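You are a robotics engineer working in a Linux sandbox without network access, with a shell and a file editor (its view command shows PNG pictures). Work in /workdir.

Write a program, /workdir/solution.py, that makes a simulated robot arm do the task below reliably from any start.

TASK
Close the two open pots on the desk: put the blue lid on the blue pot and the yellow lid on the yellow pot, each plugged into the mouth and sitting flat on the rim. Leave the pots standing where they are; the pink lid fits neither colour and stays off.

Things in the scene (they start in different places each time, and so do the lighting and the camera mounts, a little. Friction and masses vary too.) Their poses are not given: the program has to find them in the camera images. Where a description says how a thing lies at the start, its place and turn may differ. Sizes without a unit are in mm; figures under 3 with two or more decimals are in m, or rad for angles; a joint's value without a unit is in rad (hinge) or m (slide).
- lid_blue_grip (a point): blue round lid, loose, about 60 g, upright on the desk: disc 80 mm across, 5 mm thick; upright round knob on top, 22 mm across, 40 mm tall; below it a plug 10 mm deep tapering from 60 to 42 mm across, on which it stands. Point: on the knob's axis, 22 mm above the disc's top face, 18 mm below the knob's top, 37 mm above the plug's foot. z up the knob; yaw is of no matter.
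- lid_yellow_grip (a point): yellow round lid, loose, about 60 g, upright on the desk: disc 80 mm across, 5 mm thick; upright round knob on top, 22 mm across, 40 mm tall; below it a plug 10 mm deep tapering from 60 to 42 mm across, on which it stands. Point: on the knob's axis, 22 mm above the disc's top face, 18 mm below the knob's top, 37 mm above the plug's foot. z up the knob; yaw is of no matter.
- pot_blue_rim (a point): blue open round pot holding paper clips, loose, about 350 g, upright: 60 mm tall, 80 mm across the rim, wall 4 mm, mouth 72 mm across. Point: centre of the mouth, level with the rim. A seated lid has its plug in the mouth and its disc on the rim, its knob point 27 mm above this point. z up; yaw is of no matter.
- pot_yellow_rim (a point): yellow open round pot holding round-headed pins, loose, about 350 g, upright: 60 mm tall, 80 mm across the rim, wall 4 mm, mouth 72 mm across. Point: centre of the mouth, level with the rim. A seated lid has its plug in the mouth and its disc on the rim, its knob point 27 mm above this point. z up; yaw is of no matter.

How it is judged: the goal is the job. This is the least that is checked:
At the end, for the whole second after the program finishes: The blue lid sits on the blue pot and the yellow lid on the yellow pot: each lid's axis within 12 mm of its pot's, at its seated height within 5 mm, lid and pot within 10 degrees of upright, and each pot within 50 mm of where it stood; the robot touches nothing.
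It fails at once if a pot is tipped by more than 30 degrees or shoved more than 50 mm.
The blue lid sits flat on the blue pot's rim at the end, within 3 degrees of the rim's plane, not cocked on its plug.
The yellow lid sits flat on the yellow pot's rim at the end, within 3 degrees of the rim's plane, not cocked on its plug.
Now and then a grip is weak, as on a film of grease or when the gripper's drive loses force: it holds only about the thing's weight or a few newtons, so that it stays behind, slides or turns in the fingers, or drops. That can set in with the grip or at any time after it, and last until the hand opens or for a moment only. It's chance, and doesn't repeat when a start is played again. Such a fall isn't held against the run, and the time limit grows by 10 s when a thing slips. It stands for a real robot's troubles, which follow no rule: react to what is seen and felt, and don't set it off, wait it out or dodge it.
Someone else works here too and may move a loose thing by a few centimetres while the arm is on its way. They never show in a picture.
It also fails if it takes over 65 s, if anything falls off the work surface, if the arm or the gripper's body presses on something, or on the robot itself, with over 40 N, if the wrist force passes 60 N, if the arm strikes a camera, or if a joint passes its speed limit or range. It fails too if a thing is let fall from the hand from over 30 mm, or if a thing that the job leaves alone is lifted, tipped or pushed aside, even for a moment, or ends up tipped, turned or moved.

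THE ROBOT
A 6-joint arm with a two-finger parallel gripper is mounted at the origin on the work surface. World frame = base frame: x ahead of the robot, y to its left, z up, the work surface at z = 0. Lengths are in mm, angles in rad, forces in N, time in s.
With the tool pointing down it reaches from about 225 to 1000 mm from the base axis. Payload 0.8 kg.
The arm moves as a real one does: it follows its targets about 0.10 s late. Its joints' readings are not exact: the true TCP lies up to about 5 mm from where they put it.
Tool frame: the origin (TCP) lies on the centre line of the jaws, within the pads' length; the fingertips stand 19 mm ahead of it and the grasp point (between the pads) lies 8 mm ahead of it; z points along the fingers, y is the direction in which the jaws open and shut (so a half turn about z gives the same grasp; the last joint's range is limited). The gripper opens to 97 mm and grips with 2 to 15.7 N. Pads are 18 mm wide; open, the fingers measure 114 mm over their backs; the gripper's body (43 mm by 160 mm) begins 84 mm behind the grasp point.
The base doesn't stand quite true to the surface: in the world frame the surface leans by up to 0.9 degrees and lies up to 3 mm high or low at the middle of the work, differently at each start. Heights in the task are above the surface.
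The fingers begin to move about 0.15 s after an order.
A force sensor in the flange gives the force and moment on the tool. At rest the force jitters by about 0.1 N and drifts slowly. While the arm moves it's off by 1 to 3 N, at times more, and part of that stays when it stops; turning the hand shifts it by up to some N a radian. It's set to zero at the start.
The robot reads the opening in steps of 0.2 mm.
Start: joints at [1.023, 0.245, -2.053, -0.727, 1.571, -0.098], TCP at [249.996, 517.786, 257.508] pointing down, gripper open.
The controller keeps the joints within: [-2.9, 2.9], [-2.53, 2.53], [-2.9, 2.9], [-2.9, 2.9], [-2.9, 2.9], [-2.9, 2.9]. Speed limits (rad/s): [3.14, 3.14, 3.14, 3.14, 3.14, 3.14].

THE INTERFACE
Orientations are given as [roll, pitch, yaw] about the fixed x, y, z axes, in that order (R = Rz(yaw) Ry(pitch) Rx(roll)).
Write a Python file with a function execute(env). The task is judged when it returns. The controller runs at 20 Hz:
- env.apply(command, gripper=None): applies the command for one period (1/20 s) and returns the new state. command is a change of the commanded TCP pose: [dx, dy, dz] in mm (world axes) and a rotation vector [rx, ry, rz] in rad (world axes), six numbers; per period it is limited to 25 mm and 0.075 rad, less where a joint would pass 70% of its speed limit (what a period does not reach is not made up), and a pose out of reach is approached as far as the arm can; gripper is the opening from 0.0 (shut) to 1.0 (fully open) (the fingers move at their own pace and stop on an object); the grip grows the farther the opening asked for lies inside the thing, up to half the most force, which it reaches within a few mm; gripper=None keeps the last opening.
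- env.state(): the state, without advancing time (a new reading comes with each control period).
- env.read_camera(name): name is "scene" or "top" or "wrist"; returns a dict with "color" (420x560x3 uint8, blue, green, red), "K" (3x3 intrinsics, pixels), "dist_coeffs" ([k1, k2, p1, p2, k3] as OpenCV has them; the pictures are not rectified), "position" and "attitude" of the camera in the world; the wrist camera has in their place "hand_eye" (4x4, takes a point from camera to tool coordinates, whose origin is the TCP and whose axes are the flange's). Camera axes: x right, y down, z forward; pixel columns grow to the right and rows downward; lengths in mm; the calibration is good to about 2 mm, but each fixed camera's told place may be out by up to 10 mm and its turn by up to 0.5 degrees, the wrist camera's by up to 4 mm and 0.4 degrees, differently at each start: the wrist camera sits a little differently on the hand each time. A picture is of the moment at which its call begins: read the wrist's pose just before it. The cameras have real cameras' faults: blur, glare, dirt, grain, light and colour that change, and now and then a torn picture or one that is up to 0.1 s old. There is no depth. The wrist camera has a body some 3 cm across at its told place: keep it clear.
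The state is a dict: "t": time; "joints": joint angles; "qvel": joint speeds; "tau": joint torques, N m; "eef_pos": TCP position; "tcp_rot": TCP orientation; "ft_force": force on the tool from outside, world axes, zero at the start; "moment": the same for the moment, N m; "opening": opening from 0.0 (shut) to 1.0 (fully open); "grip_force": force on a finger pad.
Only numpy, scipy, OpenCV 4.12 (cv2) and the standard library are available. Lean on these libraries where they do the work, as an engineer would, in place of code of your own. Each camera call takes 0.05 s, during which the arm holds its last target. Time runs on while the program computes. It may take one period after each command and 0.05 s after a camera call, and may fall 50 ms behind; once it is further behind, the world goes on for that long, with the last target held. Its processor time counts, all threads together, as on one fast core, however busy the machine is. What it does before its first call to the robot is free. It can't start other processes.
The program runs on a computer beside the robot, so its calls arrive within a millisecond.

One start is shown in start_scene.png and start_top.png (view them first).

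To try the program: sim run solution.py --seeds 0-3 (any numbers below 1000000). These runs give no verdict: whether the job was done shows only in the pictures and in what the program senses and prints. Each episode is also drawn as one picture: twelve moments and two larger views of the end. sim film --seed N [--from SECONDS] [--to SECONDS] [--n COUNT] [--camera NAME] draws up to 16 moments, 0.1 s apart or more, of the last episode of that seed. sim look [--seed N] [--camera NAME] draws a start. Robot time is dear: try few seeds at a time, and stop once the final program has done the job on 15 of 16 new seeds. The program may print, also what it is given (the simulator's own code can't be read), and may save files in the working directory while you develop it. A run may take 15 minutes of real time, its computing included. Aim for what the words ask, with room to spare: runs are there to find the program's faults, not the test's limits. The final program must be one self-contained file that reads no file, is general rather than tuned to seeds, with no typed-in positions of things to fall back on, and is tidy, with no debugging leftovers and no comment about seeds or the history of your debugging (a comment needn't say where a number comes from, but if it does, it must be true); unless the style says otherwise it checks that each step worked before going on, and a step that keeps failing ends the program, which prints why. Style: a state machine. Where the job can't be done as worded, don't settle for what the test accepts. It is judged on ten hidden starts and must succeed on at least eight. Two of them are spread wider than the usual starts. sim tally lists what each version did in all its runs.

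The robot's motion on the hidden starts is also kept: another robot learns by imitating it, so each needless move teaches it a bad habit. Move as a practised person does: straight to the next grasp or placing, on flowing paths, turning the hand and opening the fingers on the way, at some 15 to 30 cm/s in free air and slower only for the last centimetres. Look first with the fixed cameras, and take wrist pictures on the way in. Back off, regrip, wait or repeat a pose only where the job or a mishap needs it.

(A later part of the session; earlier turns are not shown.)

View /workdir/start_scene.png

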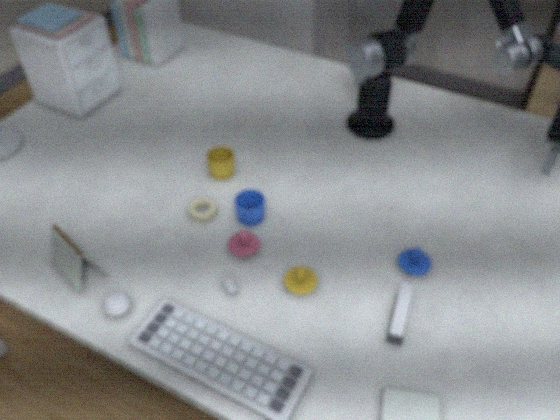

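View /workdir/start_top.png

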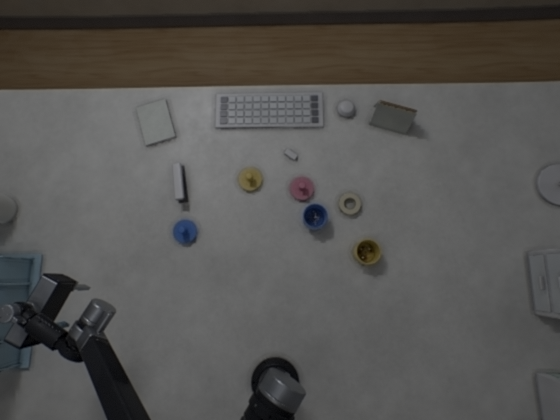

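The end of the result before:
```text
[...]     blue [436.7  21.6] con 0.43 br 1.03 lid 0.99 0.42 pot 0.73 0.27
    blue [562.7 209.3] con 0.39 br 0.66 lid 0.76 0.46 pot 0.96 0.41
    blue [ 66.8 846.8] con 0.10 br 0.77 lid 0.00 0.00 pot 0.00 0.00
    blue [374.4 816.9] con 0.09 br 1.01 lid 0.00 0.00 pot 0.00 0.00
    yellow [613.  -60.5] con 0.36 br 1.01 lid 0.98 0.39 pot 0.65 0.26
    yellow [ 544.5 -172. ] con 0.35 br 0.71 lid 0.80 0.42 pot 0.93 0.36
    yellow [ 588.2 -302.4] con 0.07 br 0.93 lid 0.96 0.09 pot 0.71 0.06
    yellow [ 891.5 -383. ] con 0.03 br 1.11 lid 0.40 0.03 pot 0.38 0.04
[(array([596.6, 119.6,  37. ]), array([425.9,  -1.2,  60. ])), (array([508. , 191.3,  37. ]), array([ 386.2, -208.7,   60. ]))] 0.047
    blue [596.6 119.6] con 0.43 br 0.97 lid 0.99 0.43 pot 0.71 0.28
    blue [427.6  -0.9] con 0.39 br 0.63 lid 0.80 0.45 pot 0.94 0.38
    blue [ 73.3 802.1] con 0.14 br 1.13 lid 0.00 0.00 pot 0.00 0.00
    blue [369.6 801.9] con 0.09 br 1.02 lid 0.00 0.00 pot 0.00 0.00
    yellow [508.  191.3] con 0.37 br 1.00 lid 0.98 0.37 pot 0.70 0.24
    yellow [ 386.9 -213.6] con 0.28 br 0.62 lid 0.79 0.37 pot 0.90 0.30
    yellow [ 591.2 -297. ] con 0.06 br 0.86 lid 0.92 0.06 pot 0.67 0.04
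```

```bash
cd /workdir; cat > control.py <<'E'

# -------------------------------------------------------------------- motion

PERIOD = 0.05
TRAVEL_SPEED = 270.0
DESCENT_SPEED = 130.0
FINAL_SPEED = 70.0
LANDING_SPEED = 25.0
TURN_SPEED = 1.0
SMOOTHING = 7           # periods over which the path is averaged


def wrap(angle):
    return (angle + np.pi) % (2 * np.pi) - np.pi


def tool_rotation(pose):
    """Orientation of the tool at pose (x, y, z, tilt, yaw): pointing down, turned, tilted."""
    return tilted(pose[3:5]) @ Rotation.from_euler("xyz", [np.pi, 0, pose[5]]).as_matrix()


class Arm:
    """Steers a leading pose along straight lines and commands its running mean, which rounds
    the corners and eases every start and stop."""

    def __init__(self, env):
        self.env = env
        self.state = env.state()
        hand = self.hand
        self.command = np.r_[hand.position, 0.0, 0.0, self.state["tcp_rot"][2]]
        self.command_rotation = hand.R
        self.lead = self.command.copy()
        self.trail = deque([self.lead.copy()] * SMOOTHING, SMOOTHING)
        self.opening = None
        self.periods = 1

    @property
    def hand(self):
        return Hand.of(self.state)

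    @property
    def time(self):
        return self.state["t"]

    def step(self, goal=None, speed=0.0):
        """Lead towards a goal for one period, or for two after a picture has taken one."""
        for _ in range(self.periods):
            if goal is not None:
                way = goal - self.lead
                duration = max(np.linalg.norm(way[:3]) / speed, np.linalg.norm(way[3:]) / TURN_SPEED)
                self.lead = self.lead + way * PERIOD / max(duration, PERIOD)
            self.trail.append(self.lead)
        self.periods = 1
        wanted = np.mean(self.trail, axis=0)
        move = wanted[:3] - self.command[:3]
        move *= min(1.0, 24.0 / (np.linalg.norm(move) + 1e-9))
        turn = Rotation.from_matrix(tool_rotation(wanted) @ self.command_rotation.T).as_rotvec()
        turn *= min(1.0, 0.07 / (np.linalg.norm(turn) + 1e-9))
        self.command = np.r_[self.command[:3] + move, wanted[3:]]
        self.command_rotation = Rotation.from_rotvec(turn).as_matrix() @ self.command_rotation
        gripper = None if self.opening is None else self.opening / FULL_OPENING
        self.state = self.env.apply(np.r_[move, turn], gripper)

    def halt(self, position=None):
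        """Give up the rest of the path and hold the commanded, or a given, position."""
        self.lead = self.command.copy()
        if position is not None:
            self.lead[:3] = position
        self.trail.extend([self.lead] * SMOOTHING)

    def at_height(self, z):
        """The leading pose, moved straight up or down."""
        return np.r_[self.lead[:2], z, self.lead[3:]]

    def left(self, goal):
        return np.linalg.norm(goal[:3] - self.lead[:3])

    def wrist_view(self):
        hand = Hand.of(self.env.state())
        view = View(self.env.read_camera("wrist"), hand)
        self.periods = 2
        return view


# ----------------------------------------------------------------------- job

APPROACH_OPENING = 56.0
GRASP_DEPTH = 7.0       # grip point ahead of the TCP
LOOK_INTERVAL = 0.19


class Failure(Exception):
    """A step that keeps failing."""


@dataclass
class Track:
    """Where a thing is, from the wrist camera's latest sightings."""
    point: np.ndarray
    sightings: deque = field(default_factory=lambda: deque(maxlen=3))
    seen_at: float = -np.inf

    def add(self, point, time):
        self.sightings.append(point)
        self.seen_at = time
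        self.point = point if self.steady(3.0) else np.median(self.sightings, axis=0)

    def steady(self, within):
        return (len(self.sightings) > 1
                and np.linalg.norm((self.sightings[-1] - self.sightings[-2])[:2]) < within)


@dataclass
class Pair:
    colour: str
    lid: Track
    pot: Track
    closed: bool = False


class Job:
    def __init__(self, env):
        self.env, self.arm = env, Arm(env)
        self.looked_at = -np.inf

    def run(self):
        state = self.survey
        while state:
            print("%.2f" % self.arm.time, state.__name__)
            state = state()

    @property
    def pair(self):
        return next(p for p in self.pairs if not p.closed)

    def look(self, colour, interval=LOOK_INTERVAL):
        if self.arm.time - self.looked_at < interval:
            return None
        self.looked_at = self.arm.time
        return Outline(self.arm.wrist_view(), colour)

    def survey(self):
        top, scene = View(self.env.read_camera("top")), View(self.env.read_camera("scene"))
        found = [find_pair(top, scene, colour) for colour in COLOURS]
        pairs = [Pair(c, Track(lid), Track(pot)) for c, (lid, pot) in zip(COLOURS, found)]
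        start = self.arm.hand.position
        self.pairs = list(min(permutations(pairs), key=lambda order: np.linalg.norm(
            order[0].lid.point - start) + np.linalg.norm(order[1].lid.point - order[0].pot.point)))
        return self.approach

    def choose_yaw(self, pair):
        lid, pot = pair.lid.point, pair.pot.point
        heading = np.arctan2(pot[1] - lid[1], pot[0] - lid[0])
        radial = np.arctan2(lid[1] + pot[1], lid[0] + pot[0])
        yaws = radial + np.radians(np.arange(-60, 61))
        cost = np.abs(yaws - self.arm.lead[5]) + 2 * np.maximum(np.abs(wrap(yaws - heading)) - 1.5, 0)
        return yaws[np.argmin(cost)]

    def approach(self):
        arm, pair = self.arm, self.pair
        lid = pair.lid
        yaw = self.choose_yaw(pair)
        arm.opening = APPROACH_OPENING
        over = False
        while True:
            goal = np.r_[lid.point + UP * GRASP_DEPTH, 0, 0, yaw]
            above = goal + np.r_[UP * 100, 0, 0, 0]
            over = over or arm.left(above) < 1
            if not over:
                arm.step(above, TRAVEL_SPEED)
            else:
                arm.step(goal, DESCENT_SPEED if arm.left(goal) > 30 else FINAL_SPEED)
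            if np.linalg.norm(arm.hand.position - goal[:3]) < 2.0:
                return self.grasp
            if np.linalg.norm((arm.hand.position - goal[:3])[:2]) < 150:
                outline = self.look(pair.colour)
                if outline:
                    seen = outline.locate(LID, lid.point, 60, 8)
                    print("  %.2f" % arm.time, arm.hand.position.round(1), seen and (seen[0].round(1), seen[1]))
                    if seen and seen[1] >= 150:
                        lid.add(seen[0], arm.time)

    def grasp(self):
        arm = self.arm
        arm.opening = 0.0
        for _ in range(20):
            arm.step()
        self.held = (self.pair.lid.point - arm.hand.position) @ arm.hand.R
        self.held[1] = 0
        return self.carry

    def carry(self):
        arm, pair = self.arm, self.pair
        pot = pair.pot
        phase = 0
        while True:
            R = tool_rotation(arm.lead)
            goal = np.r_[pot.point + UP * SEATED - R @ self.held, 0, 0, arm.lead[5]]
            above = goal + np.r_[UP * (45 if pair is self.pairs[0] else 80), 0, 0, 0]
            near = goal + np.r_[UP * 8, 0, 0, 0]
            if phase == 0:
                target, speed = arm.at_height(above[2]), 200
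            elif phase == 1:
                target, speed = above, TRAVEL_SPEED if arm.left(above) > 60 else 150
            elif phase == 2:
                target, speed = near, FINAL_SPEED
            else:
                target, speed = goal - np.r_[UP * 8, 0, 0, 0], LANDING_SPEED
            arm.step(target, speed)
            if arm.left(target) < 1 and phase < 3:
                phase += 1
            if arm.state["opening"] * 97 < 12:
                raise Failure("lost")
            if phase == 3 and (arm.state["ft_force"][2] > 6 or arm.hand.position[2] < goal[2] - 6):
                print("landed", arm.hand.position - goal[:3], arm.state["ft_force"])
                arm.halt(arm.hand.position)
                return self.release
            outline = self.look(pair.colour)
            if outline:
                hand = outline.view.hand
                lid = upright(hand.position + hand.R @ self.held)
                usable = np.ones(len(outline.rays), bool)
                pose, arc = outline.fit(LID, lid, (8, 8, 8, .1, .1), usable)
                held = (pose[:3] - hand.position) @ hand.R
                if arc >= 200 and np.linalg.norm((lid[:3] - pot.point)[:2]) > 90:
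                    self.held = held
                seen = outline.locate(POT, pot.point, 60, 8, surface_points(LID, lid, 3))
                print("  %.2f" % arm.time, hand.position.round(1), held.round(1), np.degrees(pose[3:]).round(1), arc,
                      seen and (seen[0].round(1), seen[1]))
                if seen and seen[1] >= 200:
                    pot.add(seen[0], arm.time)

    def release(self):
        arm, pair = self.arm, self.pair
        arm.opening = APPROACH_OPENING
        for _ in range(10):
            arm.step()
        goal = arm.at_height(170)
        for _ in range(20):
            arm.step(goal, 180)
            self.look(pair.colour)
        pair.closed = True
        return None if all(p.closed for p in self.pairs) else self.approach


def execute(env):
    try:
        Job(env).run()
    except Failure as failure:
        print("Stopped:", failure)
E
cat > rec.py <<'E'


_execute = execute
class Rec:
    def __init__(s, env): s.env=env; s.log=[]; s.shots=[]
    def state(s): return s.env.state()
    def apply(s, c, gripper=None):
        st=s.env.apply(c, gripper); s.log.append((np.array(c),gripper,st)); return st
    def read_camera(s, n):
        st=s.env.state(); r=s.env.read_camera(n); s.shots.append((n,st,r)); return r
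def execute(env):
    import pickle
    r=Rec(env)
    try: _execute(r)
    finally:
        n='%d'%(abs(r.shots[0][2]['position'].sum())*1000)
        print('REC',n)
        pickle.dump((r.log,r.shots),open(f'd/r{n}.pkl','wb'))
E
cat vision.py control.py rec.py > dev.py; sim run dev.py --seeds 0-1
```

```text
seed 0: ran (17.95 s)
  peaks (forces smoothed over 0.04 s; joint_speed as a share of its limit): {'wrist_N': 16.15, 'joint_speed': 0.26}
  printed:
    0.00 survey
    0.00 approach
      1.70 [454.5 224.6 181. ] (array([536.5,  97.4,  36. ]), np.float64(360.0))
      1.90 [479.2 183.4 167.9] (array([535.3,  98.6,  37.7]), np.float64(320.0))
      2.10 [507.2 139.6 156.6] (array([534.1, 100. ,  40.5]), np.float64(330.0))
      2.30 [528.2 107.  143.4] (array([533.3, 100.2,  40.7]), np.float64(360.0))
      2.50 [536.4  99.3 121.9] (array([532.9, 100. ,  40.8]), np.float64(340.0))
      2.70 [538.7  99.5  97.1] (array([532.6,  99.7,  40.9]), np.float64(310.0))
      2.90 [536.8  99.4  74.2] (array([532.5,  99.6,  41. ]), np.float64(270.0))
      3.10 [534.7  99.3  58.1] (array([532.4,  99.5,  41.2]), np.float64(250.0))
    3.30 grasp
    4.30 carry
      4.35 [532.7 100.   48.9] [-0.6  1.5  6.3] [ 1.2 -1.1] 260.0 (array([599.9,   3.3,  64.7]), np.float64(190.0))
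      4.55 [530.3  99.8  53.5] [-0.6  1.4  6.4] [ 1.  -0.6] 260.0 (array([600.1,   2.5,  63.1]), np.float64(230.0))
      4.75 [528.5  99.7  84.5] [-0.7  1.4  6.6] [ 1.  -0.6] 260.0 (array([600.3,   2.4,  61.5]), np.float64(280.0))
      4.95 [527.2  99.6 119.8] [-0.8  1.7  6.7] [ 1.4 -0.4] 260.0 (array([600.7,   2.7,  60.5]), np.float64(310.0))
      5.15 [540.4  86.6 137.6] [-0.8  1.6  6.9] [ 1.4 -0.8] 250.0 (array([600. ,   3.4,  60.4]), np.float64(310.0))
      5.35 [568.1  50.9 143.4] [-0.7  0.1  6. ] [-1.4 -2.8] 170.0 (array([599.1,   3.3,  59. ]), np.float64(190.0))
      5.55 [588.3  21.8 141.4] [ 8.9 13.  -8.8] [21.7  8.1] 190.0 (array([597.8,   4.2,  58.9]), np.float64(120.0))
      5.75 [598.    7.6 134.9] [10.7 -6.   7.9] [-17.9   5.4] 190.0 (array([597.6,   6.8, 120. ]), np.float64(80.0))
      5.95 [601.5   5.4 123.5] [ 2.9 -6.5  3.9] [-10.4  -6.7] 200.0 (array([594.4,   6.1, 106.5]), np.float64(80.0))
      6.15 [603.4   5.2 111.5] [ 0.9 -5.3  2. ] [-5.9 -8.6] 220.0 (array([618.4,   9.2, 172.5]), np.float64(50.0))
      6.35 [601.1   5.4 102.1] [ 1.  -2.6  2.9] [-2.4 -4. ] 240.0 (array([599.7,   6. ,  81.6]), np.float64(80.0))
    landed [1.73572845 0.20467788 4.0742615 ] [ 0.72517672 -2.94612142 12.52392245]
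    6.55 release
    8.40 approach
      8.85 [609.9 -47.  167.4] (array([ 624.9, -194.6,   31.9]), np.float64(200.0))
      9.05 [616.7 -96.6 160.4] (array([ 624.2, -190.1,   37.7]), np.float64(260.0))
      9.25 [ 622.5 -149.   152.2] (array([ 623.9, -189.1,   38.5]), np.float64(310.0))
      9.45 [ 625.7 -184.2  138.5] (array([ 623.6, -188.7,   39. ]), np.float64(350.0))
      9.65 [ 628.2 -191.9  114.9] (array([ 623.4, -188.7,   39.2]), np.float64(320.0))
      9.85 [ 628.1 -191.8   88.3] (array([ 623.3, -188.8,   39.5]), np.float64(310.0))
      10.05 [ 625.5 -190.7   64.4] (array([ 623.2, -188.9,   39.6]), np.float64(270.0))
      10.25 [ 623.7 -190.    50.7] (array([ 623. , -189.1,   38. ]), np.float64(250.0))
      10.45 [ 623.3 -189.7   47.3] (array([ 623.1, -188.9,   39.9]), np.float64(250.0))
    10.55 grasp
    11.55 carry
      11.60 [ 623.4 -188.5   46.8] [-0.7  1.3  6. ] [ 0.7 -1.1] 260.0 None
      11.80 [ 621.3 -187.7   53.2] [-0.7  1.3  6.1] [ 1.  -0.6] 260.0 None
      12.00 [ 620.2 -187.2   84.5] [-0.8  1.4  6.2] [ 1.  -0.6] 260.0 (array([ 406.2, -175.1,   59. ]), np.float64(30.0))
      12.20 [ 618.1 -186.4  123.1] [-0.8  1.4  6.2] [ 1.1 -0.3] 260.0 (array([ 404.5, -175.4,   55.1]), np.float64(110.0))
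      12.40 [ 616.8 -185.9  160.5] [-0.8  1.6  6.3] [ 1.1 -0.8] 260.0 (array([ 403.6, -175.1,   52.1]), np.float64(180.0))
      12.60 [ 584.3 -180.4  174. ] [-0.8  1.6  6.3] [ 1.1 -0.7] 260.0 (array([ 407.2, -174.8,   55.1]), np.float64(240.0))
      12.80 [ 532.6 -175.5  174. ] [-0.7  1.5  5.8] [ 1.1 -0.5] 220.0 (array([ 410.6, -174.8,   56.9]), np.float64(260.0))
      13.00 [ 480.4 -172.3  172.6] [-0.7  1.4  5.9] [ 0.9 -0.7] 180.0 (array([ 411.1, -174.3,   55.2]), np.float64(170.0))
      13.20 [ 441.5 -171.   171. ] [  2.7 -11.2  -3.9] [ -8.6 -17.9] 200.0 (array([ 413.3, -173.7,   58.1]), np.float64(100.0))
      13.40 [ 417.7 -171.4  168.8] [1.6 0.7 6.4] [-2.2  0.6] 200.0 (array([ 415.2, -172.8,  101.7]), np.float64(100.0))
      13.60 [ 410.4 -172.9  162.7] [1.5 1.1 6.2] [-1.9  0.4] 180.0 (array([ 415.4, -172.7,  103.2]), np.float64(130.0))
      13.80 [ 409.5 -173.1  146.9] [2.9 1.5 6.3] [-2.2  2.6] 180.0 (array([ 415.4, -172.7,  103. ]), np.float64(120.0))
      14.00 [ 409.3 -173.1  131.9] [5.3 2.4 6. ] [-2.7  5.9] 180.0 (array([ 415.3, -173.5,   73.2]), np.float64(100.0))
      14.20 [ 409.2 -173.   117.6] [11.   5.7  3.6] [-0.9 14. ] 150.0 (array([ 415.6, -172.9,   69.7]), np.float64(100.0))
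      14.40 [ 408.9 -172.9  104.4] [11.6 10.4 -0.7] [ 8.5 17.5] 220.0 (array([ 415.7, -174. ,   62.7]), np.float64(120.0))
      14.60 [ 408.9 -172.9   96.3] [ 8.5  8.5 -1.9] [ 7.8 10.7] 240.0 (array([ 415.6, -174.3,   61. ]), np.float64(130.0))
    landed [0.83890167 0.1261872  3.1991918 ] [ 0.15741049  0.26843119 13.88331783]
    14.80 release
    REC 1510634
seed 1: ran (18.1 s)
  peaks (forces smoothed over 0.04 s; joint_speed as a share of its limit): {'wrist_N': 14.97, 'joint_speed': 0.27}
  printed:
    0.00 survey
    0.00 approach
      0.75 [306.9 457.5 218.7] (array([411.2, 337.3,  32. ]), np.float64(360.0))
      0.95 [334.8 428.2 199.2] (array([412. , 328.8,  29. ]), np.float64(360.0))
      1.15 [365.1 394.2 177.5] (array([409.4, 340.3,  35.3]), np.float64(360.0))
      1.35 [394.7 359.  155.1] (array([409. , 341.3,  36.6]), np.float64(360.0))
      1.55 [410.6 341.5 134.5] (array([408.7, 341.6,  37.3]), np.float64(360.0))
      1.75 [412.5 339.9 110.3] (array([408.6, 341.5,  37.7]), np.float64(330.0))
      1.95 [412.2 339.8  84.9] (array([407.9, 341.1,  32.8]), np.float64(310.0))
      2.15 [411.7 339.8  65.8] (array([408.2, 341.2,  38.3]), np.float64(270.0))
      2.35 [409.8 340.8  52.3] (array([408.2, 341.2,  38.6]), np.float64(250.0))
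    2.50 grasp
    3.50 carry
      3.55 [408.5 341.6  46.3] [-0.7 -2.4  6.7] [ 0.5 -1.5] 270.0 None
      3.75 [406.7 340.4  51.3] [-0.8 -2.3  6.8] [ 0.3 -1.1] 270.0 None
      3.95 [405.4 339.5  82.3] [-0.4 -2.3  6.8] [ 0.2 -0.2] 270.0 None
      4.15 [403.4 338.2 117.9] [-0.5 -2.2  6.6] [ 0.3 -0.4] 270.0 None
      4.35 [409.9 324.4 138.8] [-0.8 -2.2  6.7] [ 0.9 -1.7] 270.0 None
      4.55 [414.7 277.6 139.3] [-0.8 -2.1  6.7] [ 0.9 -1.5] 270.0 None
      4.75 [420.1 223.3 139.2] [-0.8 -2.2  6.8] [ 0.8 -1.5] 270.0 None
      4.95 [425.3 169.3 139.2] [-0.9 -2.2  6.9] [ 0.6 -1.7] 270.0 None
      5.15 [430.5 115.5 139.2] [-0.8 -2.3  6.8] [ 0.5 -1.5] 270.0 (array([ 462.2, -176.9,   58.3]), np.float64(50.0))
      5.35 [435.6  61.7 139.2] [-0.8 -2.4  6.8] [ 0.4 -1.5] 270.0 (array([ 459.5, -181. ,   52.6]), np.float64(170.0))
      5.55 [439.4   8.1 139.2] [-0.9 -2.4  6.8] [ 0.4 -1.6] 270.0 (array([ 459.2, -176.8,   56.5]), np.float64(240.0))
      5.75 [442.3 -44.9 140.5] [-0.9 -2.5  6.8] [ 0.1 -1.6] 270.0 (array([ 458.3, -175.2,   56.1]), np.float64(290.0))
      5.95 [448.4 -97.8 140.2] [-0.8 -2.8  6.5] [-0.6 -1.7] 210.0 (array([ 457.5, -173.3,   56.5]), np.float64(200.0))
      6.15 [ 453.5 -143.7  138.8] [-0.9 -3.2  6.5] [-1.3 -1.8] 180.0 (array([ 452.1, -179.4,   37.9]), np.float64(90.0))
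      6.35 [ 456.5 -168.4  134.1] [10.5  3.9  4.4] [12.6 11.3] 170.0 (array([ 458.4, -169.4,  117.1]), np.float64(100.0))
      6.55 [ 459.2 -175.2  122.9] [ 8.6 -8.6  7.5] [-9.9 10.4] 220.0 (array([ 458. , -169.2,  115.6]), np.float64(90.0))
      6.75 [ 461.9 -176.8  110. ] [ 0.6 -7.9  2.8] [-7.9 -4.3] 230.0 (array([ 459.2, -170.5,   82.3]), np.float64(70.0))
      6.95 [ 460.1 -175.8   98.9] [ 0.3 -6.8  2.3] [-4.8 -4.4] 220.0 (array([ 456. , -168.7,   61.8]), np.float64(60.0))
    landed [ 2.12888399 -0.46633707  5.50938124] [-9.94776109  0.76929719 12.5586314 ]
    7.10 release
    8.95 approach
      9.20 [ 466.7 -164.7  171.2] (array([543. , -41.3,  33.9]), np.float64(360.0))
      9.40 [ 485.8 -129.3  164.2] (array([543.1, -42.6,  35.4]), np.float64(360.0))
      9.60 [513.1 -84.9 154.5] (array([543.4, -43.4,  36.3]), np.float64(360.0))
      9.80 [537.2 -51.3 141.3] (array([543.1, -43.8,  36.1]), np.float64(360.0))
      10.00 [545.7 -42.5 119.9] (array([542.8, -44. ,  36.1]), np.float64(340.0))
      10.20 [548.8 -43.1  95.3] (array([542.5, -44.1,  36.5]), np.float64(300.0))
      10.40 [546.9 -42.7  72.1] (array([542.4, -44.1,  36.8]), np.float64(260.0))
      10.60 [544.7 -42.3  55.5] (array([542.3, -44. ,  37.2]), np.float64(250.0))
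      10.80 [543.2 -42.   46.3] (array([542.3, -44.1,  37.3]), np.float64(250.0))
    10.95 grasp
    11.95 carry
      12.00 [542.4 -43.7  44.7] [-0.6 -2.3  6.6] [ 0.3 -1.3] 270.0 (array([711.7, -43.4,  60.1]), np.float64(30.0))
      12.20 [540.6 -43.4  50.8] [-0.6 -2.2  6.8] [ 0.6 -0.9] 270.0 (array([711.8, -42.9,  60.3]), np.float64(40.0))
      12.40 [539.1 -43.1  82.1] [-0.8 -2.3  7. ] [ 0.5 -0.9] 270.0 (array([712.2, -43.6,  58.6]), np.float64(50.0))
      12.60 [536.3 -42.6 120.6] [-1.  -2.7  7.2] [-0.2 -0.6] 270.0 (array([717.1, -43.8,  38.9]), np.float64(90.0))
      12.80 [543.5 -43.9 156.3] [-0.9 -2.8  7. ] [-0.4 -0.8] 270.0 (array([711.9, -43.8,  60.3]), np.float64(110.0))
      13.00 [579.2 -44.3 176.2] [-0.9 -2.7  7. ] [-0.3 -1.5] 270.0 (array([711.2, -43.7,  56.5]), np.float64(240.0))
      13.20 [630.4 -42.8 177.5] [-0.9 -2.7  7.1] [-0.4 -1.5] 270.0 (array([709. , -43.7,  57.6]), np.float64(360.0))
      13.40 [676.7 -45.7 176.1] [ 0.  -2.9  7.4] [-0.7 -0. ] 200.0 (array([707.8, -44.2,  57.6]), np.float64(240.0))
      13.60 [702. -49. 172.] [ 0.7 -3.   7.4] [-0.9  0.6] 190.0 (array([706.6, -44.7, 108.3]), np.float64(120.0))
      13.80 [708.9 -47.5 159.5] [ 2.5 -2.9  7.7] [-0.6  3.4] 210.0 (array([707.2, -44.5, 116.8]), np.float64(100.0))
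      14.00 [712.5 -46.8 147.3] [ 4.8 -3.4  8.4] [-1.5  6.4] 220.0 (array([705.5, -44.2, 108.8]), np.float64(70.0))
      14.20 [711.2 -46.4 131.7] [ 3.1 -3.3  8.1] [-1.4  4.2] 240.0 (array([706.7, -44.5, 114.8]), np.float64(50.0))
      14.40 [710.1 -46.2 116.9] [-1.1 -2.   7.3] [ 0.9 -2.2] 270.0 None
      14.60 [709.4 -46.2 104.2] [-1.2 -2.   7.3] [ 0.9 -2.1] 270.0 None
      14.80 [709.3 -46.1  96.7] [-1.  -2.5  7.1] [-0.1 -1.5] 270.0 None
    landed [0.51663855 0.74682357 1.76889063] [-10.16381679  -0.3410786    6.39528148]
    14.95 release
    REC 1543882
seed 0 drawn, picture: /workdir/pics/film_26_0.png
seed 1 drawn, picture: /workdir/pics/film_26_1.png
2 run
```

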